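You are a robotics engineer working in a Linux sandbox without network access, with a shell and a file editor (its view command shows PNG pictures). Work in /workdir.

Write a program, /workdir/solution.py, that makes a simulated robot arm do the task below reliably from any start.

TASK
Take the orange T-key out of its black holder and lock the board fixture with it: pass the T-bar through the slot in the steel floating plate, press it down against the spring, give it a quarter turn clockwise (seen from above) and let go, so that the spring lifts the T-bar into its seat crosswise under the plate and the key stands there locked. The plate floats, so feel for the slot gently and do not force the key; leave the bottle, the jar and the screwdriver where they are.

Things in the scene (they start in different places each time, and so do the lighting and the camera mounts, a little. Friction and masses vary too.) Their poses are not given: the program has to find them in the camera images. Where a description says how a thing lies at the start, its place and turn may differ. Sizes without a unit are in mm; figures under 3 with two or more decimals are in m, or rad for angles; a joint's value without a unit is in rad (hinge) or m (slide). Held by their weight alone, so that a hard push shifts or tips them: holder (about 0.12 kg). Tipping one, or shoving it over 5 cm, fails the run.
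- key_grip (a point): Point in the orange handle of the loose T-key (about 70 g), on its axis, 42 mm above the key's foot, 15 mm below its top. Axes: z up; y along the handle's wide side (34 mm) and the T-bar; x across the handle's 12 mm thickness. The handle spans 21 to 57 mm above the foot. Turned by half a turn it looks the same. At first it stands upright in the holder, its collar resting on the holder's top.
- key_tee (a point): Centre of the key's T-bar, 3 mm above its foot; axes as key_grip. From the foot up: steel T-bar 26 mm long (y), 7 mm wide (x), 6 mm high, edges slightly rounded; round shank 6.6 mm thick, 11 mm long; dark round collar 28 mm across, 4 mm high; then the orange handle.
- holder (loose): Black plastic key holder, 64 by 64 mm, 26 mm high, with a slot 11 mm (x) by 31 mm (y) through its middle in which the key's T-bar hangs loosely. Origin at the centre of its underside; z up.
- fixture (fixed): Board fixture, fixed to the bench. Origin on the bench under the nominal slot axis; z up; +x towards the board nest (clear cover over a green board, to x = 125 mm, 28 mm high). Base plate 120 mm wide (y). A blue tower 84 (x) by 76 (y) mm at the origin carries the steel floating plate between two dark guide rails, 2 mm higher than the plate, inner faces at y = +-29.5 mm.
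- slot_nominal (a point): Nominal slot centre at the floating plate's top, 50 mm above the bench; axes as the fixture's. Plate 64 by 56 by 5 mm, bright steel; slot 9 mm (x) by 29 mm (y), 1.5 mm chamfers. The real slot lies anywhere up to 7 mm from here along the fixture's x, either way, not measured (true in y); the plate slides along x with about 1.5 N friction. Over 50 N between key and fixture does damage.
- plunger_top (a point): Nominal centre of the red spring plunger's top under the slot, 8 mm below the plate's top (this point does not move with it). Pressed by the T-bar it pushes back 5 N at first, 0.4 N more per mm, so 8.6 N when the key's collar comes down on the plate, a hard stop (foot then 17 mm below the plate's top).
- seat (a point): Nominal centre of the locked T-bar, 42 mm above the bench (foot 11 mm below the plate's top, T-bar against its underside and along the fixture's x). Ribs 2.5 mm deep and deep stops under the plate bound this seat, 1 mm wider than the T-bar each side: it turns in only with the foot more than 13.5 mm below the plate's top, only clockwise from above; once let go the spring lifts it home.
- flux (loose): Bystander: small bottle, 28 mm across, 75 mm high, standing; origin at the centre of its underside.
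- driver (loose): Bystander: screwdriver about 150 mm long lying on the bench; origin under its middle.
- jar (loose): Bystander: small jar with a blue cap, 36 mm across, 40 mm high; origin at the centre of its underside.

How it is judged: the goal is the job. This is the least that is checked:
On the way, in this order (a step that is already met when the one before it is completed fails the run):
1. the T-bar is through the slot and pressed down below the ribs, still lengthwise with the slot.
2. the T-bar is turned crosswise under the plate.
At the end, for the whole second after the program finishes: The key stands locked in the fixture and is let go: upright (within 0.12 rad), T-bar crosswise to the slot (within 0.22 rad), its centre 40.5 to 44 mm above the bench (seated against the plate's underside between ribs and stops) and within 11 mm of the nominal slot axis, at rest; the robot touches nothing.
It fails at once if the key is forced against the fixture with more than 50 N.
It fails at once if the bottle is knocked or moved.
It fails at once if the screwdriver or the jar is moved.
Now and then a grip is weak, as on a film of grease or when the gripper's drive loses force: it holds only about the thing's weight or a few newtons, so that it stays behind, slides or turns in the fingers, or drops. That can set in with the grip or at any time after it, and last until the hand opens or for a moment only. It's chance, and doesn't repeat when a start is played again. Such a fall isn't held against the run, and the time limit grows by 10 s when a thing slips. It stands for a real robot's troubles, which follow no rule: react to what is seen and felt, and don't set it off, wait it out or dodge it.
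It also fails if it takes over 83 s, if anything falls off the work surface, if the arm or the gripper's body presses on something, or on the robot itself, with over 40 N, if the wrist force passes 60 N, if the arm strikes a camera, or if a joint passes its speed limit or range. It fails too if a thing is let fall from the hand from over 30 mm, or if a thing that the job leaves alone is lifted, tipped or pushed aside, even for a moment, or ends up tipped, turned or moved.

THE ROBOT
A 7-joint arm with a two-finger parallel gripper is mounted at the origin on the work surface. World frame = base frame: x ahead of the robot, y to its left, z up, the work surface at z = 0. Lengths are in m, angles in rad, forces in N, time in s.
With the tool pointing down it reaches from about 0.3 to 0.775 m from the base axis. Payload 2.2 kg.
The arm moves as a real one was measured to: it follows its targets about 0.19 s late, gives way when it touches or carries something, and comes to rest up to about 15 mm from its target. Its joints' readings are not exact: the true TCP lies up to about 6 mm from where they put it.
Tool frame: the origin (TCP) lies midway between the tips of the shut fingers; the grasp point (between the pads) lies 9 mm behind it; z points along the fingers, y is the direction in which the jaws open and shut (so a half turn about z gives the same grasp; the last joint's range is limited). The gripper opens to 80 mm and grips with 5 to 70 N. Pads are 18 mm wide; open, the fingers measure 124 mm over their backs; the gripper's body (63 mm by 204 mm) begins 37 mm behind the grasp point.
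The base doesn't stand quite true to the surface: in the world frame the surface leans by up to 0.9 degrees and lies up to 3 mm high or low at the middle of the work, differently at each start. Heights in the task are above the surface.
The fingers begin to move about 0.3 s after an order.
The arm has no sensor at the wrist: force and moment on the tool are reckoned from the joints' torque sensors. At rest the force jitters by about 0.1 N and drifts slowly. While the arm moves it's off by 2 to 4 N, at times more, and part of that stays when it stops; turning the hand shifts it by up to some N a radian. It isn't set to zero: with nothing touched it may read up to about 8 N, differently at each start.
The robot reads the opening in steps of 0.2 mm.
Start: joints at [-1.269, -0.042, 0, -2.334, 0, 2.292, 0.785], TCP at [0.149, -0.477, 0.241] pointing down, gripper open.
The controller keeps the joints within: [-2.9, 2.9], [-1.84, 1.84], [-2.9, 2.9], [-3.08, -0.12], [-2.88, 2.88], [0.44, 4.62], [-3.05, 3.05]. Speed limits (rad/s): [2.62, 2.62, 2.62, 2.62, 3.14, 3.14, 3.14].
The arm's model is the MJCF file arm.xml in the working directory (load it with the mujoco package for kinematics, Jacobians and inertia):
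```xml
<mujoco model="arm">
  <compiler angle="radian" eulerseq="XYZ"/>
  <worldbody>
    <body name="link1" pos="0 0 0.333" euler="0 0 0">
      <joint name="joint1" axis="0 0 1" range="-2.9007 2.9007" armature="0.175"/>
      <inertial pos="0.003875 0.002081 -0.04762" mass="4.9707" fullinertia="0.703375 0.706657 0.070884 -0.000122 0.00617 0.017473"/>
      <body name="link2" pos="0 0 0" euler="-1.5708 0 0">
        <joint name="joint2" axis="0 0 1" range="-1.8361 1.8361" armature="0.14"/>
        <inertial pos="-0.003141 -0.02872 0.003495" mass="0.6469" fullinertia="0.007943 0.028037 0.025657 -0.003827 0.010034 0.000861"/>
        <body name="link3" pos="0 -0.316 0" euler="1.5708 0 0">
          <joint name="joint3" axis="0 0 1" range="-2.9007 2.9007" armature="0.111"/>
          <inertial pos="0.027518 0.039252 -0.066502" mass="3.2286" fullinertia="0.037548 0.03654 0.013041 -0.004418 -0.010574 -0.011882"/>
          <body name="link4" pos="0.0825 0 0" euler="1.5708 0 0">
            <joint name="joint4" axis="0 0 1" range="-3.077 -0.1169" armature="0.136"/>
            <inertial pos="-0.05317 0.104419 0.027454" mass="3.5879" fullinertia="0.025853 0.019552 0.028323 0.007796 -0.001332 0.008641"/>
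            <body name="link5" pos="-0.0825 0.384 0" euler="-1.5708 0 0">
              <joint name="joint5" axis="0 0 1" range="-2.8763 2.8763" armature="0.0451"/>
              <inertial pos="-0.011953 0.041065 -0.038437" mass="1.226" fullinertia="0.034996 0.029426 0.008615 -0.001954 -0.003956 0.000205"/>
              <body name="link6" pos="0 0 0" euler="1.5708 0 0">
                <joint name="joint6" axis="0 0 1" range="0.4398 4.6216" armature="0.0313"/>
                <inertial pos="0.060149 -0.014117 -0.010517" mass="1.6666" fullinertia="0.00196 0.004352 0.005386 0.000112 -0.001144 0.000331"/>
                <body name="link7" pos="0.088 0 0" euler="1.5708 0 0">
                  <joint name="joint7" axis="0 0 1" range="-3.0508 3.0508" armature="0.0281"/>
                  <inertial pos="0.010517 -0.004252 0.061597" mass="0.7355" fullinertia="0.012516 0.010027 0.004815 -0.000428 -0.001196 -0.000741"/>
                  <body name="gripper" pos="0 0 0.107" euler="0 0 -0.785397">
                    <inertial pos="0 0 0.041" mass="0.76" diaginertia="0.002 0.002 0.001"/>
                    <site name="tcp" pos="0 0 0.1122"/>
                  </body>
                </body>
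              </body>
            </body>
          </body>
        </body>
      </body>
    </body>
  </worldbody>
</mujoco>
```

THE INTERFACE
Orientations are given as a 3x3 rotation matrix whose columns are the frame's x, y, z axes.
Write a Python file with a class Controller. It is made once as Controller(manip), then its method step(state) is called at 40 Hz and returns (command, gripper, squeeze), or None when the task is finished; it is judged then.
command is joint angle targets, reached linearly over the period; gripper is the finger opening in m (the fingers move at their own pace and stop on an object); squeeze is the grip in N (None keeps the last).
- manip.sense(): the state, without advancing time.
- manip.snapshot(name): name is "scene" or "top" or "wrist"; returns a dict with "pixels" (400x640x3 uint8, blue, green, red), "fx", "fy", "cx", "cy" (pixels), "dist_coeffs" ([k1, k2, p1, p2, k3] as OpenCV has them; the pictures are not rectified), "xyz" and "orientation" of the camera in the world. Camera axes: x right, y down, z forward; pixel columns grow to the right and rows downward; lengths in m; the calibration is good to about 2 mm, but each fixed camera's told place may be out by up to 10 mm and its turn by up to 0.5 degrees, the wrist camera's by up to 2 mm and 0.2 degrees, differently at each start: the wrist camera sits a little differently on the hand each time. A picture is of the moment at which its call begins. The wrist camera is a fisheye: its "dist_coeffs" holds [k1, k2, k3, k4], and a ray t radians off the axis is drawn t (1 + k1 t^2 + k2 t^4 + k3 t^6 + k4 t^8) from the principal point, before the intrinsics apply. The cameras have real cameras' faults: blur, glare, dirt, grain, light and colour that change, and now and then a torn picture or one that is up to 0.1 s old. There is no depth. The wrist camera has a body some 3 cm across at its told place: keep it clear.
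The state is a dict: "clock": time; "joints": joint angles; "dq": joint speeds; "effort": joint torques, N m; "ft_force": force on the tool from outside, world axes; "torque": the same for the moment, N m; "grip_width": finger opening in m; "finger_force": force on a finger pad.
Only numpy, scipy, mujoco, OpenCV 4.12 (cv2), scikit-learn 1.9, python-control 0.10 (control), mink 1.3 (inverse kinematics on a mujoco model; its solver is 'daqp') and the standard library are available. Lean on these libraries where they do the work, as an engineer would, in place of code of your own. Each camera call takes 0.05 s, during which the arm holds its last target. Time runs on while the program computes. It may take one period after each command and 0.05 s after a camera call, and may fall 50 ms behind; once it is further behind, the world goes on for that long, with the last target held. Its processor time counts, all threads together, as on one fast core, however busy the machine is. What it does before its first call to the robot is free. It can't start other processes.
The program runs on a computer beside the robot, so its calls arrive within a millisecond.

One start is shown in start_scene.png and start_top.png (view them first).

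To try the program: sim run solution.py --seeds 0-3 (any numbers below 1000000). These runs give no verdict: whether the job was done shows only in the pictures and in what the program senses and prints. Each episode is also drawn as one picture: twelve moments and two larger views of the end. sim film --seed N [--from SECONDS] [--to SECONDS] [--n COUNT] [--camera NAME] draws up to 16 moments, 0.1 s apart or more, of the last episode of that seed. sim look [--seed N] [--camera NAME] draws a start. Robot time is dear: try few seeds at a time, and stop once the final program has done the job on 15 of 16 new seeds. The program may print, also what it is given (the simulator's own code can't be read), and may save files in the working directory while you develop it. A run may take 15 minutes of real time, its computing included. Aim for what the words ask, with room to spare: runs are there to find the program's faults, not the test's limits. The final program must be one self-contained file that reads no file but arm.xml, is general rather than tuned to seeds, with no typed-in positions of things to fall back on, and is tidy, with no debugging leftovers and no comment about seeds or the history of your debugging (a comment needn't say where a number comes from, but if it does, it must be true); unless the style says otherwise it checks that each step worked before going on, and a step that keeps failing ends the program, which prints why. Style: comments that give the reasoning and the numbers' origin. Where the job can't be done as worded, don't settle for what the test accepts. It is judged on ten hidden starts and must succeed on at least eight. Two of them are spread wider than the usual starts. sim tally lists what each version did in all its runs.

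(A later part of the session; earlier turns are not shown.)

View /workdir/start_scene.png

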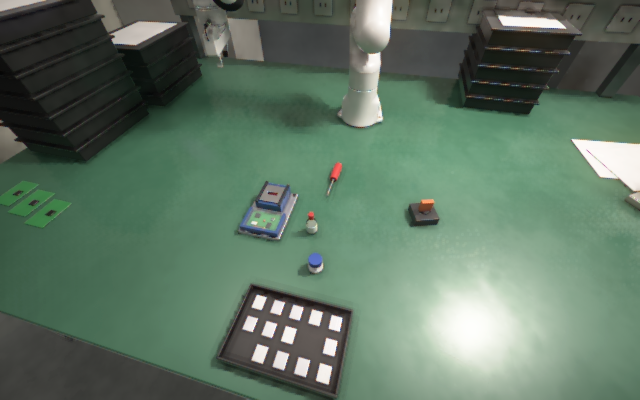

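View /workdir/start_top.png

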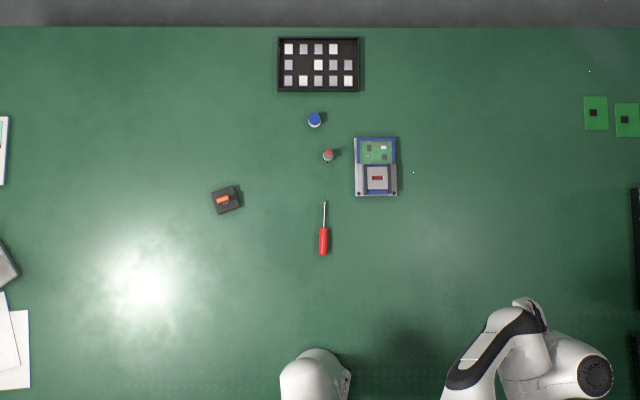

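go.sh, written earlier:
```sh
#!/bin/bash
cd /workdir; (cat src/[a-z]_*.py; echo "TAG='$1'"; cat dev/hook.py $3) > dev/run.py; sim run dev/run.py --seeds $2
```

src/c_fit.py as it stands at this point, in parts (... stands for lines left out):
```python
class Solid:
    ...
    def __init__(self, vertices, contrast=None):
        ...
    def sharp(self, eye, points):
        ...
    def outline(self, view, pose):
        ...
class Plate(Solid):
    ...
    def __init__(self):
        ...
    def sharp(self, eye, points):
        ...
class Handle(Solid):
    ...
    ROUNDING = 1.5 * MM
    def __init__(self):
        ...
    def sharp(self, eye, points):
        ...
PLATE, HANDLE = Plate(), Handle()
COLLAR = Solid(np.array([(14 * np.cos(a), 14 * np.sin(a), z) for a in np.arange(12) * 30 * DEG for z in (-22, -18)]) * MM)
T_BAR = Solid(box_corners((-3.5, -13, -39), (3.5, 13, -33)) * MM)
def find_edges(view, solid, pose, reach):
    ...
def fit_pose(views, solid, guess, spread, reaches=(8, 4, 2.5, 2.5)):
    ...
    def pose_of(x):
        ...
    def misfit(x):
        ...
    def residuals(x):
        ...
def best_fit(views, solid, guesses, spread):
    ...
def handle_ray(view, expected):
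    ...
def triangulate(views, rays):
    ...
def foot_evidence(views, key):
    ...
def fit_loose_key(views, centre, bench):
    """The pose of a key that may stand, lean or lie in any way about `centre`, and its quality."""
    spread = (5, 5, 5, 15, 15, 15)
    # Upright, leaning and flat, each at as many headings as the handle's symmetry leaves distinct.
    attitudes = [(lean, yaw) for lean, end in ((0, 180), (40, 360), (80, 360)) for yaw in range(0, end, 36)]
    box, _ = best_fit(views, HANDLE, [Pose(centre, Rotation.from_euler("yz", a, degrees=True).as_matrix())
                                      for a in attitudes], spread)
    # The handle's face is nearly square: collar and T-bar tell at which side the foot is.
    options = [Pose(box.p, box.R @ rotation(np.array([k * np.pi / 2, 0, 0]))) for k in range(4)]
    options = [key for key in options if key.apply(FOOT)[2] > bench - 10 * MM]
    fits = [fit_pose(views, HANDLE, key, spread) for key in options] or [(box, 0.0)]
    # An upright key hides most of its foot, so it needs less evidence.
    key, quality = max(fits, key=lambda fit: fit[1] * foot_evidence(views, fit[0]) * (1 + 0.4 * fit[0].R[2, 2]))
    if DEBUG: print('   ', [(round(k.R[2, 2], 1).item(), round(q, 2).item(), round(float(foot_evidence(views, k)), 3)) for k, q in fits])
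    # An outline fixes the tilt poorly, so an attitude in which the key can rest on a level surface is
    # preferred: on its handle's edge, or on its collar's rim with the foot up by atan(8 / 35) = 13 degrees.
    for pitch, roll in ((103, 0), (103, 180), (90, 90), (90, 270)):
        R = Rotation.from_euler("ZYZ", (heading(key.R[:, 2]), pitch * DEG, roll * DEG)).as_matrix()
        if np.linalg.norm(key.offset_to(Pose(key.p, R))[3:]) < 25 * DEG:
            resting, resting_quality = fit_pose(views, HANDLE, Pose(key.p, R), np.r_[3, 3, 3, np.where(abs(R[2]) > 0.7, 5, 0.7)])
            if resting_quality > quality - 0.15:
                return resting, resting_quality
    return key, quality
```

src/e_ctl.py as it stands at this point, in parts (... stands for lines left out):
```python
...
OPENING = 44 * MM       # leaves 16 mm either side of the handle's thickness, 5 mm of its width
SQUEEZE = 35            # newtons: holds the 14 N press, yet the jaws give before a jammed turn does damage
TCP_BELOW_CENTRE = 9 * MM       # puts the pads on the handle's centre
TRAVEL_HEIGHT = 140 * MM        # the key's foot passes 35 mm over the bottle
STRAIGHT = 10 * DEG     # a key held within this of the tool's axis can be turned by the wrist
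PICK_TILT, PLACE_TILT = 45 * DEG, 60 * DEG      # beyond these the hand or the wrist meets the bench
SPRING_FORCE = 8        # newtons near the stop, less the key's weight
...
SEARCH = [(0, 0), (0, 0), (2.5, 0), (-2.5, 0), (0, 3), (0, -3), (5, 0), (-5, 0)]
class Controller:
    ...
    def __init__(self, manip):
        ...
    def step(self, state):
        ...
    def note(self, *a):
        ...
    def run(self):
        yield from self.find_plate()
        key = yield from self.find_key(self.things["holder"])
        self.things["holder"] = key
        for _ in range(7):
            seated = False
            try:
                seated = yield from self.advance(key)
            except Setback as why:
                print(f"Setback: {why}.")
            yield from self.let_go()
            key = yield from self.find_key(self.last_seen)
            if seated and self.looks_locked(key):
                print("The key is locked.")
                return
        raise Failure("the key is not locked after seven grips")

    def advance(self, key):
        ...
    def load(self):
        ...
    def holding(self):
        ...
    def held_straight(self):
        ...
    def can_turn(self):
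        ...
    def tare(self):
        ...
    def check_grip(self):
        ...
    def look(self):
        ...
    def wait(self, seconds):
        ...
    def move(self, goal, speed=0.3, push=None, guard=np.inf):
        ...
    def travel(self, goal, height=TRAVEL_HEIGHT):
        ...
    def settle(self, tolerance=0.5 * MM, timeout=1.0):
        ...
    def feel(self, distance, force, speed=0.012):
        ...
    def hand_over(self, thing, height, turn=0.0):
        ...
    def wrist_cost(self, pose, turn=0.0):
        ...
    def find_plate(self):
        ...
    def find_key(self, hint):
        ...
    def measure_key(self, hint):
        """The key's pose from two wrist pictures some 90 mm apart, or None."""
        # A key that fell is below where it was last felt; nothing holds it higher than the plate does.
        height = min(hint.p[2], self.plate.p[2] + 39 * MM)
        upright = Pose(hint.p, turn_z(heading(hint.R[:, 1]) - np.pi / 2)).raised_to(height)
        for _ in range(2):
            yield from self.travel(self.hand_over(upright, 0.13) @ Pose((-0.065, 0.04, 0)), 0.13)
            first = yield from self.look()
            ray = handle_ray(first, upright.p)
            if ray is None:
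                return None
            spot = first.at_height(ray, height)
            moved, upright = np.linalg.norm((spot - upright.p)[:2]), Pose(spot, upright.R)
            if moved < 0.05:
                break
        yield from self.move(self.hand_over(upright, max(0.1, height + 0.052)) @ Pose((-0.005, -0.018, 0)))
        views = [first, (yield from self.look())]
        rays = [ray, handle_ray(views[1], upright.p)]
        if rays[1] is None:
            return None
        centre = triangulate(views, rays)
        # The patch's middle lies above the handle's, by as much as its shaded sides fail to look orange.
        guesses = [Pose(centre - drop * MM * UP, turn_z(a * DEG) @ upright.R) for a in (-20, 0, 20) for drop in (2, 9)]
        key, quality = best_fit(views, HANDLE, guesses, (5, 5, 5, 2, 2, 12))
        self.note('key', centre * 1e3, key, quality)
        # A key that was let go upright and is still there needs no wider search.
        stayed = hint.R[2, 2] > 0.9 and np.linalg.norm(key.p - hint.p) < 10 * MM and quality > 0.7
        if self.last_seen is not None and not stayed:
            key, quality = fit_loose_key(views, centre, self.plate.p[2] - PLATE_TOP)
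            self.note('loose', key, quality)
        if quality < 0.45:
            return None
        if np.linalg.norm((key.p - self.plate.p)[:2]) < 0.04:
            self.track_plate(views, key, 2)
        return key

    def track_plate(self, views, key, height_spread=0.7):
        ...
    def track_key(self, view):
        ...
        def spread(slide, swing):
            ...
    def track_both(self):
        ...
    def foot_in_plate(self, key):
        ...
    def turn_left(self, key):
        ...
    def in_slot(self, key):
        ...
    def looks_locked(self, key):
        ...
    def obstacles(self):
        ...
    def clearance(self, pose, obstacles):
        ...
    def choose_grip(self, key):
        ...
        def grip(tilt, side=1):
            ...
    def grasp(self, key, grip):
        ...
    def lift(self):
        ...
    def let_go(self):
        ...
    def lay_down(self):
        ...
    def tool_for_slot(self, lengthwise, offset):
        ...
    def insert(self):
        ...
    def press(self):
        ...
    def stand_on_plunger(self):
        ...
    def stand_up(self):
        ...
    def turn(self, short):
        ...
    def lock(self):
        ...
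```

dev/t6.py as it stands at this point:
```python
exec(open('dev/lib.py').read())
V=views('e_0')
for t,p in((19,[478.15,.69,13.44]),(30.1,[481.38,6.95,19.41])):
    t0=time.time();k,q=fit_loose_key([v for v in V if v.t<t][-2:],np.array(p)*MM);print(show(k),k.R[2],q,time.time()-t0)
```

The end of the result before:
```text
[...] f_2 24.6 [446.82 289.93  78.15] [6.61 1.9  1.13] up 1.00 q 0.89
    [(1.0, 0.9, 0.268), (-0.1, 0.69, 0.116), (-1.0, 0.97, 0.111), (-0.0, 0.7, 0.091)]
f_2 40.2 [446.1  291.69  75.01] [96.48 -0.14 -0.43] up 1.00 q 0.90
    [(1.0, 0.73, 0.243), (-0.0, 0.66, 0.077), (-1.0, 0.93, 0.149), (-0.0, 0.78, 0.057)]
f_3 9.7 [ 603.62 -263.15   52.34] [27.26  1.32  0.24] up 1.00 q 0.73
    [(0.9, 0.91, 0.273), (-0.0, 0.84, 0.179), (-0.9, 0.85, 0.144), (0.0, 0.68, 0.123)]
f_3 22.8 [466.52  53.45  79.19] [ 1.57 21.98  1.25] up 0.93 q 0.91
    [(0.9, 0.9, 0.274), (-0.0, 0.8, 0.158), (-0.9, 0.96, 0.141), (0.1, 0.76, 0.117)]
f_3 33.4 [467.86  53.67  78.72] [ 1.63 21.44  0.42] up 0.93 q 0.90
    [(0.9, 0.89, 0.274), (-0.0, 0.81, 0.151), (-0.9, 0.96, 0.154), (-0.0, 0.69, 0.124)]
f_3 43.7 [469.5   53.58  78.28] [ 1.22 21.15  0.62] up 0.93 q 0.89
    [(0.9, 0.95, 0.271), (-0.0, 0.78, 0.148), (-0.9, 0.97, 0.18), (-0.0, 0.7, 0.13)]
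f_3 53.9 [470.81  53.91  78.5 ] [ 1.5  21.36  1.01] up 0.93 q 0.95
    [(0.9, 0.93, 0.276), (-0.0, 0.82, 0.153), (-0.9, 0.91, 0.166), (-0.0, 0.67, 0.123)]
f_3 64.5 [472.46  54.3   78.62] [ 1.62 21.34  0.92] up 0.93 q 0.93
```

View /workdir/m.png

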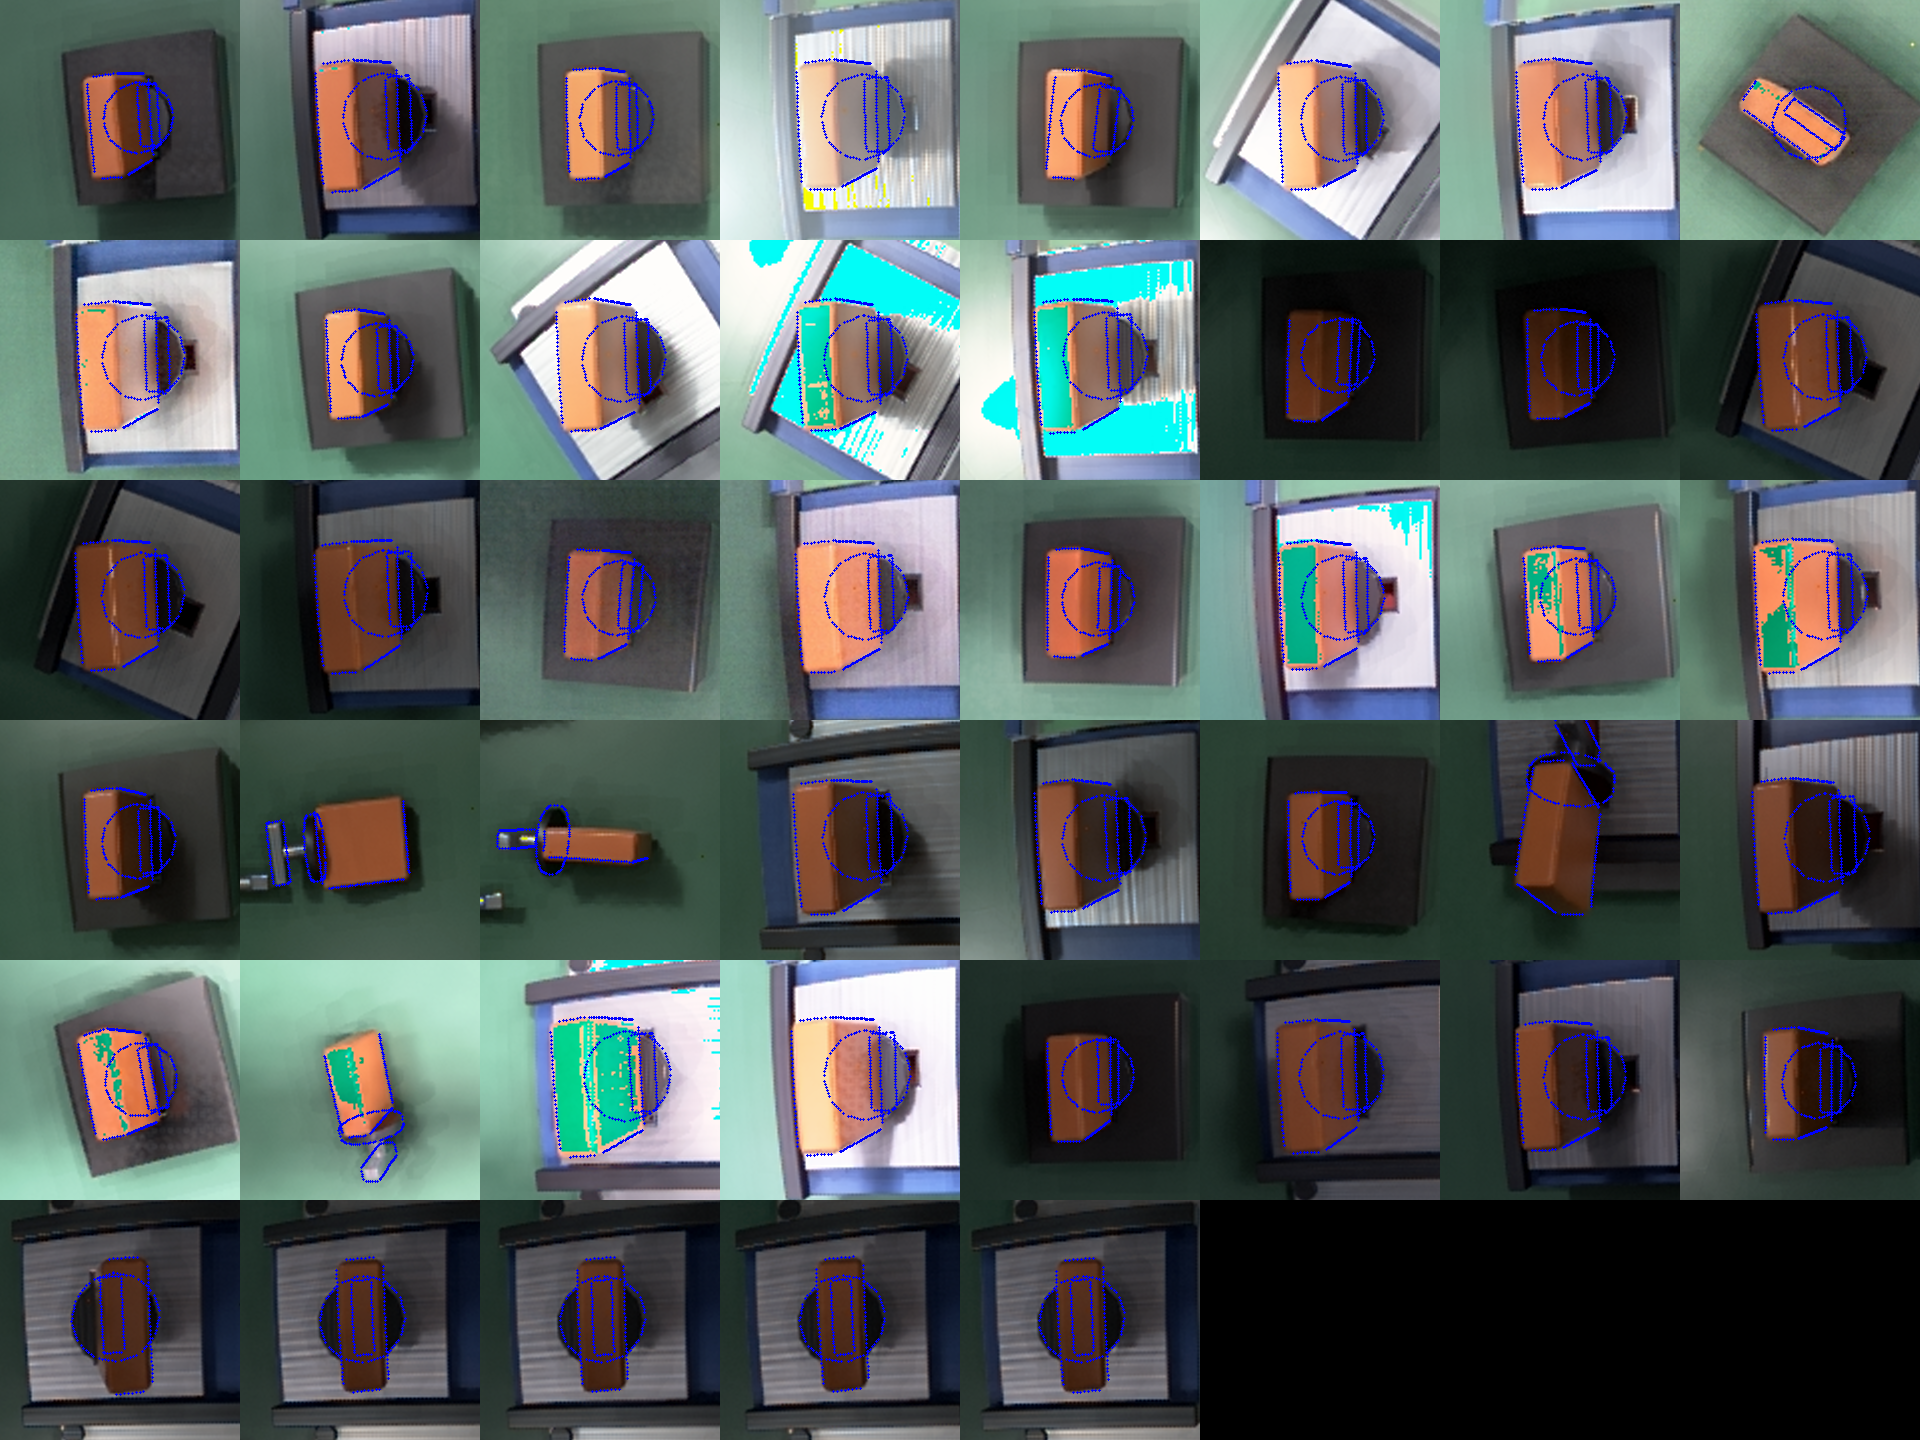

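```bash
cd /workdir; python - <<'E'
exec(open('dev/sub.py').read())
s=open('src/c_fit.py').read();s=''.join(l for l in s.splitlines(True) if 'DEBUG' not in l);open('src/c_fit.py','w').write(s)
sub('src/c_fit.py','''    # An upright key hides most of its foot, so it needs less evidence.
''','',' * (1 + 0.4 * fit[0].R[2, 2]))',')')
sub('src/e_ctl.py','Pose((-0.065, 0.04, 0))','Pose((-0.065, 0.055, 0))','some 90 mm apart','some 100 mm apart','''            yield from self.let_go()
''','''            yield from self.let_go()
            if seated and self.state["clock"] > 76:
                print("The key was felt to rise into its seat; there is no time left to look at it.")
                return
''')
E
cat > dev/inj.py <<'E'
_D=Controller
class Controller(_D):
    _t0=None;_weak=False;_c=0
    def __init__(s,m):
        super().__init__(m);s._mode=MODES[int(s._f.split('_')[1][:-4])%len(MODES)];print('MODE',s._mode)
    def lift(s):
        yield from super().lift()
        if s._t0 is None and s._mode in('drop','lay','dropnear'):
            s._t0=s.state['clock']+np.random.default_rng().uniform(*((.7,1.7) if s._mode!='dropnear' else (.1,.7)));print('drop at',s._t0)
    def choose_grip(s,key):
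        global PLACE_TILT
        old=PLACE_TILT
        if s._mode=='lay' and key.R[2,2]<.5 and not s._c: s._c=1;PLACE_TILT=0
        r=super().choose_grip(key);PLACE_TILT=old;return r
    def press(s):
        if s._mode=='weak' and not s._c: s._c=1;s._weak=True
        if s._mode=='miss' and not s._c:
            s._c=1;yield from s.move(s.goal.shifted(s.plate.R@(.006,0,0)))
        return (yield from super().press())
    def turn(s,short):
        if s._mode=='rib' and short==0 and not s._c: s._c=1;short=9*DEG
        yield from super().turn(short)
    def step(s,st):
        r=super().step(st)
        if r and s._t0 and s._t0<st['clock']<s._t0+.2: r=(r[0],.02,r[2])
        if s.held is None: s._weak=False
        if r and s._weak: r=(r[0],r[1],5)
        return r
E
echo "MODES=['lay','weak','miss','rib','dropnear','lay']" > dev/modes.py; dev/go.sh g 30-35 "dev/inj.py dev/modes.py" > g.txt;  grep -v "plate1\|track key" g.txt | cut -c1-170
```

```text
seed 30: ran (33.48 s, 0.96 s of it while the program computed)
  peaks (forces smoothed over 0.04 s; joint_speed as a share of its limit): {'wrist_N': 14.01, 'joint_speed': 0.65}
  printed:
    data/g_3.pkl
    MODE rib
    4.7 plate2 <[ 433.87 -256.67   47.41] [ 4.22 -0.11 -1.61]> 0.7737
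    8.8 key [471.93 208.88  45.67] <[472.09 208.41  42.99] [154.76  -0.87  -0.47]> 0.8661
    11.8 closed <[-0.15 -0.24 -8.83] [-90.04   0.87 179.55]> 0.01172 34.86
    11.8 held <[ 0.14 -0.03 -8.58] [-90.08   0.03 179.74]> 0.9866
    17.9 track plate <[ 434.01 -256.75   47.7 ] [ 4.3  -0.12 -1.62]> 0.8521 key in plate <[-0.24 -0.96 48.38] [179.98  -0.13  -1.25]>
    21.0 9 N [  0.46   0.39 -16.17] 8.167
    21.1 14 N [  0.62   0.41 -17.41] 8.984
    22.0 track plate <[ 434.03 -256.4    47.6 ] [ 4.41 -0.1  -1.62]> 0.7946 key in plate <[ 0.49 -0.71 21.66] [179.86   0.05  -1.86]>
    24.3 track plate <[ 434.   -255.99   48.15] [ 4.39 -0.12 -1.61]> 0.9884 key in plate <[-1.19 -2.12 21.36] [102.    -1.6   -0.44]>
    27.3 rise 6.246 True -1.65
    32.0 key [ 433.74 -256.11   79.23] <[ 433.72 -256.35   76.04] [102.59   0.42  -0.7 ]> 0.8832
    32.0 track plate <[ 432.96 -256.8    47.39] [ 4.41 -0.19 -1.62]> 0.9411 key in plate <[ 0.89 -0.42 28.64] [98.18 -1.21 -0.74]>
    32.0 locked? 10.35 1.421 8.184
    The key is locked.
seed 31: stopped at 83.00 s: out of time (83.0 s, 3.75 s of it while the program computed)
  peaks (forces smoothed over 0.04 s; joint_speed as a share of its limit): {'wrist_N': 8.48, 'joint_speed': 0.68}
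  printed:
    data/g_0.pkl
    MODE lay
    5.6 plate2 <[423.31 150.43  48.45] [-1.31 -0.3  -0.47]> 0.9806
    10.4 key [ 644.89 -205.17   53.03] <[ 644.64 -204.95   49.45] [156.86   0.47  -1.47]> 0.9898
    13.4 closed <[-0.19 -0.29 -8.67] [-89.95  -0.46 178.52]> 0.01172 34.92
    13.4 held <[ 0.07  1.21 -8.34] [-90.06   0.03 178.86]> 0.8991
    drop at 16.22997406562421
    Setback: the key has left the fingers.
    21.2 key [455.58  48.69  12.57] <[444.45  51.34  -7.74] [151.65   3.49  -0.36]> 0.4857
    21.2 loose <[454.29  45.92   6.82] [-27.43  77.03 179.92]> 0.927
    21.2 rooms [ 4.56  4.56  5.86  5.86 -8.99 -8.99]
    26.3 closed <[ 1.56  0.37 -4.7 ] [  0.08 -57.    -0.05]> 0.03373 35.03
    26.3 held <[ 1.31  0.78 -5.12] [  0.14 -57.5   -0.1 ]> 0.9441
    37.9 key [ 495.97 -238.87   10.59] <[ 493.9  -236.94   -6.14] [154.18  -2.95  -0.51]> 0.6144
    37.9 loose <[ 496.72 -238.77    9.88] [ -27.42   77.07 -179.89]> 0.7309
    37.9 tilt 48 102.9 -1000
    37.9 tilt 43 102.9 -1000
    37.9 rooms [   12.    12.    12. -1000.    12.    12.]
    43.5 closed <[-0.18  0.02 -7.04] [ -0.02 -77.07   0.02]> 0.03394 34.48
    43.5 held <[ 1.8   0.18 -3.06] [ -0.32 -77.08   0.12]> 0.7397
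    54.0 key [ 495.19 -240.48   10.44] <[ 504.52 -244.54   -2.53] [159.7    0.46   1.84]> 0.552
    54.0 loose <[ 495.76 -240.35   10.32] [ -23.49   77.11 -179.11]> 0.6755
    54.0 tilt 48 102.9 -1000
    54.0 tilt 43 102.9 -1000
    54.0 rooms [   12.    12.    12. -1000.    12.    12.]
    59.6 closed <[-0.22  0.07 -6.97] [  0.01 -77.12  -0.02]> 0.03373 34.63
    59.6 held <[-0.05  2.64 -6.2 ] [  0.01 -76.86  -0.1 ]> 0.197
    Setback: the grip is too weak to carry the key.
    66.6 key [ 494.14 -243.76   10.11] <[ 500.69 -246.88    0.48] [173.87  -2.68   1.68]> 0.4785
    66.6 loose <[ 494.6  -243.45    9.09] [ -21.91   77.05 -179.37]> 0.702
    66.6 tilt 48 103 -1000
    66.6 tilt 43 103 -1000
    66.6 rooms [   12.    12.    12. -1000.    12.    12.]
    72.2 closed <[-0.16  0.03 -7.02] [ -0.03 -77.05   0.02]> 0.03394 34.59
    72.2 held <[ 1.95 -0.07 -3.25] [ -0.12 -77.26  -0.07]> 0.7291
    82.6 key [ 495.63 -240.98   10.53] <[ 489.3  -237.45   -5.81] [155.69  -1.72  -0.41]> 0.5442
    82.6 loose <[ 496.35 -240.88    8.57] [ -24.08   77.1  -178.74]> 0.8368
    82.6 tilt 48 102.9 -1000
    82.6 tilt 43 102.9 -1000
    82.6 rooms [   12.    12.    12. -1000.    12.    12.]
seed 32: ran (37.77 s, 0.92 s of it while the program computed)
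  peaks (forces smoothed over 0.04 s; joint_speed as a share of its limit): {'wrist_N': 16.86, 'joint_speed': 0.47}
  printed:
    data/g_2.pkl
    MODE miss
    5.5 plate2 <[603.61 163.75  51.  ] [-8.33  0.09 -0.95]> 1
    9.4 key [ 446.17 -139.84   52.45] <[ 445.68 -140.21   49.88] [10.42  1.25  1.72]> 0.8251
    12.4 closed <[-0.15 -0.34 -8.86] [  89.91   -1.26 -178.29]> 0.01172 34.99
    12.4 held <[ 0.98  0.2  -8.48] [  89.99    0.03 -178.82]> 1
    18.2 track plate <[603.49 163.75  51.22] [-8.36  0.06 -0.97]> 1 key in plate <[-0.25 -0.59 48.26] [ 0.09 -0.07  0.55]>
    20.8 9 N [6.21 0.37 1.48] 7.138
    The T-bar missed the slot.
    22.0 track plate <[603.38 163.87  51.34] [-8.39  0.04 -0.97]> 1 key in plate <[ 6.29 -0.73 47.39] [-0.04 -0.11  0.92]>
    25.3 9 N [ -0.36   0.23 -15.82] 9.187
    25.7 14 N [ -0.46   0.29 -15.93] 12.59
    26.5 track plate <[603.21 164.27  51.35] [-8.37  0.03 -0.96]> 1 key in plate <[-0.19 -0.66 23.35] [-0.07 -0.05  0.87]>
    28.8 track plate <[603.14 163.72  51.96] [-8.32  0.01 -0.96]> 1 key in plate <[ 0.4  -0.58 22.81] [-77.97   0.66  -0.01]>
    31.8 rise 6.478 True -1.587
    36.3 key [603.65 163.66  83.64] <[603.54 163.79  80.7 ] [-98.72  -0.23   1.07]> 0.9196
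    36.3 track plate <[604.77 162.49  52.21] [-8.2  -0.03 -0.95]> 0.9678 key in plate <[-1.39  0.63 28.51] [-90.52   0.72   1.03]>
    36.3 locked? 10.48 1.255 -0.5121
    The key is locked.
seed 33: ran (35.98 s, 1.01 s of it while the program computed)
  peaks (forces smoothed over 0.04 s; joint_speed as a share of its limit): {'wrist_N': 16.87, 'joint_speed': 0.45}
  printed:
    data/g_1.pkl
    MODE weak
    5.9 plate2 <[477.61 201.81  47.33] [-11.28   0.31  -0.88]> 0.9841
    9.9 key [ 588.49 -127.57   48.86] <[ 587.58 -127.56   45.09] [-3.32  2.02  0.41]> 0.8364
    12.9 closed <[-0.08 -0.28 -8.6 ] [  90.01   -2.03 -179.57]> 0.01192 22.24
    12.9 held <[ 0.19 -0.23 -8.42] [  89.95    0.03 -179.87]> 1
    18.8 track plate <[477.54 201.84  47.45] [-11.31   0.29  -0.91]> 0.9938 key in plate <[ 0.13 -1.07 48.58] [ 0.19 -0.41  0.47]>
    22.1 9 N [  0.32   0.89 -19.05] 8.737
    22.8 14 N [  0.49   0.12 -25.4 ] 11.37
    23.6 track plate <[477.42 202.24  47.5 ] [-11.26   0.3   -0.91]> 0.9919 key in plate <[ 0.39 -0.08 20.71] [-0.11 -0.42  0.15]>
    26.6 track plate <[476.96 199.95  47.94] [-11.32   0.3   -0.91]> 0.9853 key in plate <[ 0.5   1.79 20.12] [-77.96   0.74  -0.24]>
    29.9 rise 6.546 True -1.532
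    34.5 key [479.69 197.8   80.6 ] <[479.45 198.07  76.99] [-101.95   -0.24   -0.19]> 0.8747
    34.5 track plate <[480.15 198.11  48.98] [-11.34   0.25  -0.93]> 0.912 key in plate <[-0.81 -0.63 27.99] [-90.62   0.7    0.05]>
    34.5 locked? 11 0.6978 -0.6196
    The key is locked.
seed 34: ran (45.43 s, 1.43 s of it while the program computed)
  peaks (forces smoothed over 0.04 s; joint_speed as a share of its limit): {'wrist_N': 15.05, 'joint_speed': 0.64}
  printed:
    data/g_4.pkl
    MODE dropnear
    4.6 plate2 <[ 448.69 -226.84   45.55] [ 7.09 -0.09 -0.59]> 0.7511
    8.6 key [552.08 202.1   44.31] <[553.03 202.72  47.6 ] [29.92  0.57  2.89]> 0.8204
    11.5 closed <[ 0.04 -0.22 -8.69] [  89.95   -0.58 -177.11]> 0.01172 34.99
    11.5 held <[ 0.84 -0.57 -8.57] [  90.      0.09 -177.44]> 0.8301
    drop at 13.435633173979374
    Setback: the key has left the fingers.
    19.9 key [550.79 201.38  46.64] <[551.46 201.64  46.64] [29.21  0.81  0.66]> 0.9582
    19.9 loose <[551.46 201.64  46.64] [29.21  0.82  0.67]> 0.9582
    23.4 closed <[ 0.04 -0.12 -8.56] [  89.96   -0.81 -179.32]> 0.01172 34.98
    23.4 held <[ 1.76 -0.51 -8.29] [  89.97    0.05 -179.62]> 0.9519
    29.4 track plate <[ 448.62 -226.82   46.21] [ 7.22 -0.07 -0.57]> 1 key in plate <[-0.05 -0.52 48.03] [-0.04  0.15  0.11]>
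    32.6 9 N [  0.59  -0.05 -16.67] 8.858
    32.6 14 N [  0.61  -0.06 -16.65] 9.285
    33.5 track plate <[ 448.53 -226.18   46.64] [ 7.29 -0.06 -0.56]> 1 key in plate <[ 0.56 -0.88 21.51] [-0.12 -0.11  0.75]>
    35.9 track plate <[ 448.41 -225.22   46.68] [ 7.22 -0.05 -0.56]> 0.9783 key in plate <[-0.58 -2.22 22.43] [-77.96   0.39   0.11]>
    39.3 rise 6.21 True -1.896
    43.9 key [ 447.76 -224.55   75.79] <[ 448.35 -225.13   74.52] [-83.99   0.08   0.7 ]> 0.9601
    43.9 track plate <[ 448.33 -226.08   46.07] [ 7.13 -0.08 -0.54]> 0.9728 key in plate <[ 0.18  0.67 28.46] [-91.12   0.62   0.6 ]>
    43.9 locked? 10.54 0.8667 -1.118
    The key is locked.
seed 35: ran (22.0 s, 1.38 s of it while the program computed)
  peaks (forces smoothed over 0.04 s; joint_speed as a share of its limit): {'wrist_N': 2.03, 'joint_speed': 0.43}
  printed:
    data/g_5.pkl
    MODE lay
    5.5 plate2 <[576.9  164.33  48.2 ] [20.72 -0.02 -0.88]> 0.9124
    9.3 key [ 495.26 -127.69   46.59] <[ 495.79 -127.36   49.08] [32.    1.28  2.16]> 0.741
    12.4 closed <[-0.03 -0.33 -8.77] [  89.99   -1.3  -177.86]> 0.01172 35
    12.4 held <[ 1.51  1.06 -8.12] [  89.86   -0.13 -178.15]> 0.7811
    drop at 14.698115840816557
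    Setback: the key has left the fingers.
    20.0 key [531.52 -24.09  10.33] <[539.41 -26.93  -4.46] [11.21 -0.42 -1.85]> 0.3637
    20.0 loose <[530.67 -24.56   8.85] [-95.2   76.94 179.96]> 0.9604
    20.0 rooms [-11.77 -11.77 -18.11 -18.11  -3.23  -3.23]
    Giving up: the key lies where the hand cannot get at it without touching something.
seed 30 drawn, picture: /workdir/pics/film_26_30.png
seed 31 drawn, picture: /workdir/pics/film_26_31.png
seed 32 drawn, picture: /workdir/pics/film_26_32.png
seed 33 drawn, picture: /workdir/pics/film_26_33.png
seed 34 drawn, picture: /workdir/pics/film_26_34.png
seed 35 drawn, picture: /workdir/pics/film_26_35.png
6 run
```

```bash
cd /workdir; cat > dev/t8.py <<'E'
exec(open('dev/lib.py').read())
l,f,n=load('g_0');x=[a for a in l if a['clock']<37.9][-1];q=x['joints'];print(q)
start=A.forward(q);end=Pose([.5,-.24,.14],turn_z(-.47)@rotation(np.array([0,-48*DEG,0]))@tool_down(0))
tr=[q]
P=Path(start,end)
for u in ease(np.linspace(0,1,13)[1:]):
    tr.append(A.inverse(P(u),tr[-1]));print(tr[-1],A.forward(tr[-1]).offset_to(P(u))*1e3)
P=Path(end,end.raised_to(.012))
for u in ease(np.linspace(0,1,13)[1:]):
    tr.append(A.inverse(P(u),tr[-1]));print(tr[-1],A.forward(tr[-1]).offset_to(P(u))*1e3)
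V=views('g_0');W=views('g_5')
ims=[v.pixels.clip(0,255).astype('u1') for v in [W[-2],W[-1]]+[[v for v in V if v.t<t][-1] for t in(26.3,37.9,43.5,59.6)]]
tile(ims,3)
E
python dev/t8.py; grep "track key" g.txt | sed -n 6,12p
```

View /workdir/m.png

```text
[-0.43  0.4  -0.01 -2.15  0.    2.56  2.36]
[-0.43  0.4  -0.01 -2.15 -0.01  2.56  2.36] [-0. -0. -0. -0.  0. -0.]
[-0.43  0.39 -0.01 -2.16 -0.05  2.55  2.36] [-0.  0. -0.  0. -0.  0.]
[-0.42  0.38 -0.01 -2.17 -0.15  2.56  2.34] [-0. -0. -0. -0.  0. -0.]
[-0.41  0.36 -0.01 -2.2  -0.32  2.59  2.33] [-0.   -0.    0.   -0.01  0.   -0.  ]
[-0.4   0.33 -0.02 -2.25 -0.56  2.66  2.34] [ 0.    0.    0.01  0.01  0.04 -0.01]
[-0.42  0.3  -0.03 -2.3  -0.91  2.77  2.42] [0.   0.1  0.05 0.23 0.28 0.  ]
[-0.46  0.29 -0.04 -2.32 -1.39  2.89  2.62] [-0.15  0.28  0.    0.49  1.28 -0.09]
[-0.58  0.28  0.06 -2.28 -1.97  2.95  2.97] [-0.98  0.3  -1.3   0.09  4.16  0.06]
[-1.76  1.09  1.3  -2.46 -2.08  2.3   2.17] [   4.57  -88.89   43.12  -92.68 -186.68 -222.72]
[-1.9   0.97  1.31 -2.43 -2.37  2.44  2.44] [-0.24 -0.28 -0.12 -0.33  0.64 -1.  ]
[-1.9   0.95  1.3  -2.42 -2.43  2.5   2.46] [-0.    0.01 -0.06  0.01  0.02  0.  ]
[-1.89  0.91  1.29 -2.41 -2.45  2.53  2.49] [ 0.    0.02 -0.05  0.01  0.01  0.02]
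[-1.87  0.88  1.27 -2.41 -2.45  2.55  2.53] [ 0.    0.02 -0.06  0.02  0.01  0.02]
[-1.85  0.86  1.25 -2.4  -2.47  2.56  2.56] [-0.    0.02 -0.06  0.02  0.02  0.03]
[-1.83  0.87  1.23 -2.4  -2.49  2.55  2.57] [-0.    0.02 -0.06  0.02  0.02  0.02]
[-1.82  0.92  1.2  -2.39 -2.53  2.53  2.57] [-0.01  0.02 -0.06  0.02  0.02  0.02]
[-1.8   0.98  1.17 -2.38 -2.58  2.5   2.56] [-0.01  0.02 -0.06  0.01  0.01  0.02]
[-1.79  1.05  1.14 -2.37 -2.62  2.46  2.55] [-0.01  0.02 -0.06  0.01  0.02  0.02]
[-1.79  1.11  1.11 -2.35 -2.67  2.43  2.53] [-0.01  0.02 -0.06  0.01  0.02  0.02]
[-1.78  1.17  1.08 -2.34 -2.71  2.41  2.52] [-0.02  0.02 -0.06  0.01  0.03  0.02]
[-1.77  1.2   1.06 -2.32 -2.75  2.41  2.52] [-0.02  0.02 -0.05  0.02  0.04  0.03]
[-1.75  1.21  1.04 -2.31 -2.77  2.4   2.54] [-0.02  0.02 -0.05  0.02  0.04  0.03]
[-1.74  1.2   1.03 -2.3  -2.78  2.41  2.56] [-0.01  0.03 -0.05  0.02  0.05  0.03]
[-1.72  1.18  1.02 -2.3  -2.78  2.42  2.59] [-0.01  0.03 -0.04  0.02  0.05  0.03]
    14.3 track key <[-0.05  1.2  -8.16] [-90.08   0.02 179.41]> 0.9236 0.9236 0.5283
    27.2 track key <[ 1.47  0.79 -5.17] [  0.19 -57.95  -0.16]> 0.9353 0.9353 0.3832
    44.4 track key <[ 2.08  0.22 -3.16] [ -0.49 -77.33   0.21]> 0.7636 0.7636 0.3328
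    60.5 track key <[ 2.13  0.1  -2.22] [ -0.23 -78.5    0.11]> 0 0.7517 6.221
    73.1 track key <[ 2.28 -0.01 -3.38] [ -0.22 -77.82  -0.04]> 0.8086 0.8086 0.48
    13.3 track key <[ 0.87  0.19 -8.32] [  90.      0.06 -179.66]> 1 1 0.7061
    17.2 track key <[ 0.8   0.15 -8.36] [ 89.98   0.08 179.6 ]> 1 1 0.5705
```

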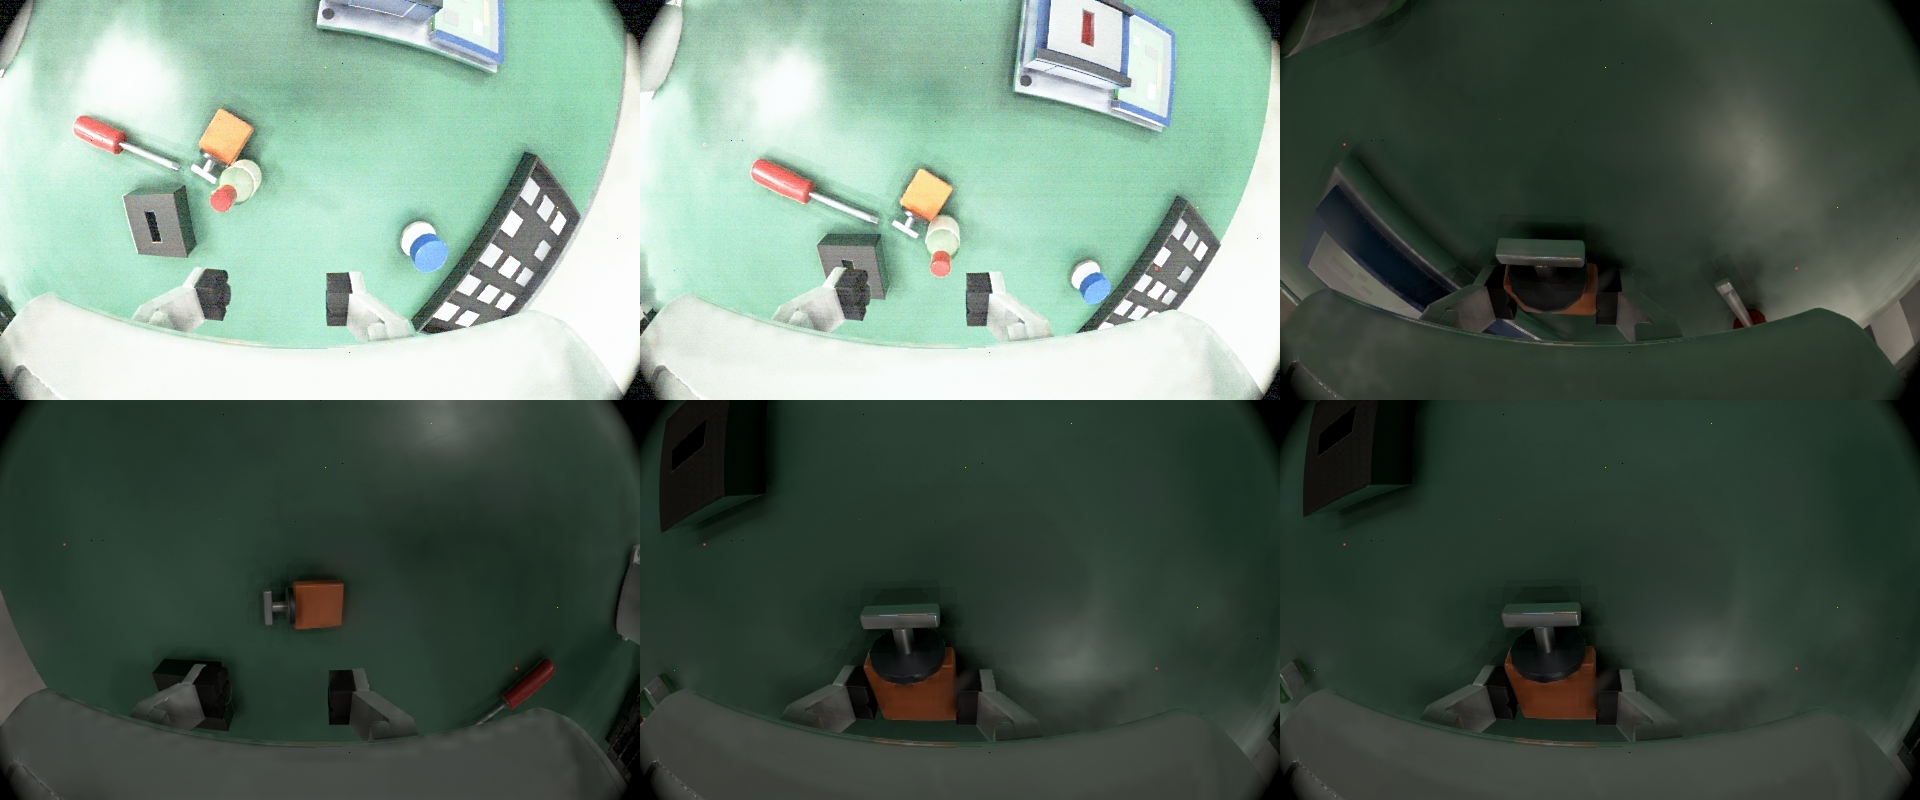

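```bash
cd /workdir; cat > dev/t9.py <<'E'
exec(open('dev/lib.py').read())
q0=np.array([0,.3,0,-2.3,0,2.6,.785])
def go(q,poses):
    T=0
    for e in poses:
        tr=A.rehearse(Path(A.forward(q),e),q)
        if tr is None or abs(tr[:,4]).max()>2.2 or A.least_time(tr)>4: return None,0
        q=tr[-1];T+=A.least_time(tr)
    return q,T
for w3,w5,g in((.01,0,.01),(.01,.006,.01),(.005,.004,.01),(.004,.006,.01)):
  A.elbow=mink.PostureTask(A.model,cost=[0,0,w3,0,w5,0,0],gain=g);A.elbow.set_target(np.zeros(7));print(w3,w5)
  for tilt,z in((44,.012),(58,.07)):
    for r in(.42,.5,.58,.66):
        o=''
        for h in list(range(-180,-30,30))+list(range(-30,30,10))+list(range(30,180,30)):
            d=Pose([r,0,.14],tool_down(h*DEG));e=Pose(d.p,turn_z(h*DEG)@rotation(np.array([0,-tilt*DEG,0]))@tool_down(0))
            q,T=go(q0,[d,e,e.raised_to(z)])
            if q is None:o+='      --      ';continue
            zl=min(c[2]-rr for c,rr in A.wrist_spheres(q));q2,_=go(q,[e,d])
            o+='%4.1f,%4.1f,%2d%s '%(q[2],q[4],min(99,zl*1e3),'!' if q2 is None else '?' if abs(q2[2])>.3 else ' ')
        print(tilt,r,o)
E
OMP_NUM_THREADS=1 python dev/t9.py
```

```text
0.01 0
44 0.42  0.0,-0.0,67   0.0,-0.3,67        --            --            --            --            --            --       0.0, 0.0,38        --            --            --      -0.0, 1.7,67   0.0, 1.1,67   0.0, 0.6,67   0.0, 0.3,67  
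44 0.5  0.0,-0.0,67   0.0,-0.3,67        --            --            --            --            --            --      -0.0,-0.0,38        --            --            --       0.0, 1.6,67   0.0, 1.0,67   0.0, 0.6,67   0.0, 0.3,67  
44 0.58  0.0,-0.0,67   0.0,-0.3,67  -0.8, 0.2,67? -0.6,-0.4,67? -0.8,-0.8,67?       --            --            --      -0.0,-0.0,38        --            --       0.0, 2.2,67   0.0, 1.5,67   0.0, 0.9,67   0.0, 0.6,67   0.0, 0.3,67  
44 0.66       --            --      -0.7, 0.1,67? -0.4,-0.5,67  -0.5,-1.0,67   0.6,-2.1,67?       --            --      -0.0,-0.0,38        --            --       0.1, 2.0,67   0.0, 1.3,67   0.0, 0.9,67   0.0, 0.5,67        --      
58 0.42  0.0,-0.0,97   0.0,-0.3,97        --            --            --            --            --            --            --            --            --            --      -0.0, 1.6,97  -0.0, 1.1,97   0.0, 0.6,97   0.0, 0.3,97  
58 0.5  0.0,-0.0,97   0.0,-0.3,97        --            --            --            --            --            --      -0.0,-0.0,41        --            --            --       0.0, 1.6,97   0.0, 1.0,97   0.0, 0.6,97   0.0, 0.3,97  
58 0.58       --       0.0,-0.4,97  -0.9, 0.0,97?       --            --            --            --            --      -0.0,-0.0,41        --            --            --       0.0, 1.6,97   0.0, 1.0,97   0.0, 0.6,97   0.0, 0.3,97  
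58 0.66       --            --      -0.8,-0.0,97? -0.6,-0.5,97?       --            --            --            --      -0.0,-0.0,41        --            --       0.1, 2.2,97   0.0, 1.5,97   0.0, 1.0,97   0.0, 0.7,97        --      
0.01 0.006
44 0.42  0.0,-0.0,67   0.0,-0.3,67        --            --            --            --            --            --       0.0, 0.0,38        --            --            --      -0.0, 1.7,67   0.0, 1.1,67   0.0, 0.6,67   0.0, 0.3,67  
44 0.5  0.0,-0.0,67  -0.0,-0.3,67        --            --            --            --            --            --      -0.0,-0.0,38        --            --            --       0.1, 1.6,67   0.1, 1.0,67   0.1, 0.6,67   0.1, 0.3,67  
44 0.58  0.0,-0.0,67  -0.0,-0.3,67  -0.8, 0.2,67? -0.6,-0.4,67? -0.8,-0.8,67?       --            --            --      -0.0,-0.0,38        --            --            --       0.2, 1.4,67   0.2, 0.8,67   0.1, 0.5,67   0.1, 0.2,67  
44 0.66       --            --      -0.7, 0.1,67? -0.4,-0.5,67  -0.5,-1.0,67        --      -1.0,-0.6,67  -0.5,-0.1,50  -0.0,-0.0,38   0.5, 0.1,50   1.0, 0.6,67   0.5, 2.0,67   0.3, 1.1,67   0.2, 0.7,67   0.1, 0.4,67        --      
58 0.42  0.0,-0.0,97   0.0,-0.3,97        --            --            --            --            --            --            --            --            --            --      -0.0, 1.6,97   0.0, 1.0,97   0.0, 0.6,97   0.0, 0.3,97  
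58 0.5  0.0,-0.0,97  -0.0,-0.3,97        --            --            --            --            --            --      -0.0,-0.0,41        --            --            --       0.1, 1.6,97   0.1, 1.0,97   0.1, 0.6,97   0.1, 0.3,97  
58 0.58       --      -0.0,-0.3,97  -0.9, 0.0,97? -0.8,-0.4,97?       --            --            --            --      -0.0,-0.0,41        --            --            --       0.2, 1.5,97   0.2, 0.9,97   0.1, 0.6,97   0.1, 0.3,97  
58 0.66       --            --      -0.8,-0.0,97? -0.6,-0.5,97  -0.9,-0.8,97?       --            --      -0.6, 0.1,54  -0.0,-0.0,41   0.6,-0.1,54        --       0.5, 2.2,97!  0.3, 1.3,97   0.2, 0.9,97   0.2, 0.6,97        --      
0.005 0.004
44 0.42  0.0,-0.0,67   0.0,-0.3,67        --            --            --            --            --            --       0.0, 0.0,38        --            --            --      -0.0, 1.7,67   0.0, 1.1,67   0.1, 0.6,67   0.1, 0.3,67  
44 0.5  0.1,-0.0,67   0.0,-0.3,67        --            --            --            --            --            --      -0.0,-0.0,38        --            --            --       0.2, 1.5,67   0.2, 0.9,67   0.1, 0.5,67   0.1, 0.2,67  
44 0.58  0.1,-0.1,67   0.0,-0.3,67  -0.8, 0.2,67? -0.6,-0.4,67? -0.8,-0.8,67        --            --      -0.6,-0.2,55  -0.0,-0.0,38   0.6, 0.2,55        --            --       0.4, 1.3,67   0.3, 0.8,67   0.2, 0.4,67   0.1, 0.2,67  
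44 0.66       --            --      -0.7, 0.1,67? -0.4,-0.5,67  -0.5,-0.9,67  -1.0,-0.7,67  -0.8,-0.3,67  -0.5,-0.1,48  -0.0, 0.0,38   0.5, 0.1,48   0.8, 0.3,67   1.0, 0.7,67   0.5, 0.9,67   0.3, 0.6,67   0.2, 0.4,67        --      
58 0.42  0.0,-0.0,97   0.0,-0.3,97        --            --            --            --            --            --            --            --            --            --      -0.1, 1.6,97   0.0, 1.0,97   0.0, 0.6,97   0.1, 0.3,97  
58 0.5  0.1,-0.0,97   0.0,-0.3,97        --            --            --            --            --            --      -0.0,-0.0,41        --            --            --       0.2, 1.6,97   0.2, 1.0,97   0.2, 0.6,97   0.1, 0.3,97  
58 0.58       --      -0.0,-0.3,97  -0.9, 0.0,97? -0.8,-0.4,97? -1.1,-0.6,97?       --            --            --      -0.0,-0.0,41        --            --            --       0.5, 1.4,97   0.3, 0.9,97   0.2, 0.5,97   0.2, 0.2,97  
58 0.66       --            --      -0.8,-0.0,97? -0.6,-0.5,97  -0.9,-0.8,97  -1.3,-0.6,97  -1.1,-0.1,97  -0.6, 0.1,53   0.0, 0.0,41   0.6,-0.1,53   1.1, 0.1,97   1.3, 0.6,97   0.6, 1.1,97   0.4, 0.7,97   0.3, 0.5,97        --      
0.004 0.006
44 0.42  0.1,-0.0,67   0.0,-0.3,67        --            --            --            --            --            --       0.0, 0.0,38        --            --            --      -0.1, 1.7,67   0.1, 1.1,67   0.1, 0.6,67   0.1, 0.2,67  
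44 0.5  0.1,-0.0,67  -0.0,-0.3,67        --            --            --            --            --            --      -0.0,-0.0,38        --            --            --       0.7, 1.4,67   0.5, 0.7,67   0.3, 0.4,67   0.2, 0.2,67  
44 0.58  0.1,-0.1,67  -0.1,-0.2,67  -0.8, 0.2,67? -0.6,-0.4,67  -0.9,-0.6,67  -1.0,-0.3,67  -0.9,-0.2,67  -0.5,-0.1,50  -0.0,-0.0,38   0.5, 0.1,50   0.9, 0.2,67   1.0, 0.3,67   0.9, 0.6,67   0.6, 0.5,67   0.4, 0.3,67   0.2, 0.1,67  
44 0.66       --            --      -0.7, 0.1,67? -0.6,-0.3,67  -0.8,-0.4,67  -0.8,-0.2,67  -0.7,-0.1,63  -0.4,-0.0,45   0.0, 0.0,38   0.4, 0.0,45   0.7, 0.1,63   0.8, 0.2,67   0.8, 0.4,67   0.6, 0.3,67   0.4, 0.2,67        --      
58 0.42  0.1,-0.0,97   0.0,-0.3,97        --            --            --            --            --            --            --            --            --            --      -0.1, 1.6,97   0.1, 1.0,97   0.1, 0.6,97   0.1, 0.3,97  
58 0.5  0.1,-0.0,97  -0.1,-0.3,97        --            --            --            --            --            --      -0.0,-0.0,41        --            --            --       0.7, 1.4,97   0.5, 0.8,97   0.3, 0.5,97   0.2, 0.2,97  
58 0.58       --      -0.1,-0.3,97  -0.9, 0.0,97? -0.8,-0.4,97  -1.1,-0.6,97  -1.2,-0.3,97  -1.1,-0.1,97  -0.7, 0.1,60  -0.0,-0.0,41   0.7,-0.1,60   1.1, 0.1,97   1.2, 0.3,97   1.1, 0.6,97   0.7, 0.6,97   0.4, 0.4,97   0.3, 0.2,97  
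58 0.66       --            --      -0.8,-0.0,97  -0.7,-0.4,97  -1.0,-0.4,97  -1.1,-0.2,97  -1.0,-0.0,86  -0.6, 0.1,53   0.0, 0.0,41   0.6,-0.1,53   1.0, 0.0,86   1.1, 0.2,97   1.0, 0.4,97   0.7, 0.4,97   0.5, 0.3,97        --
```

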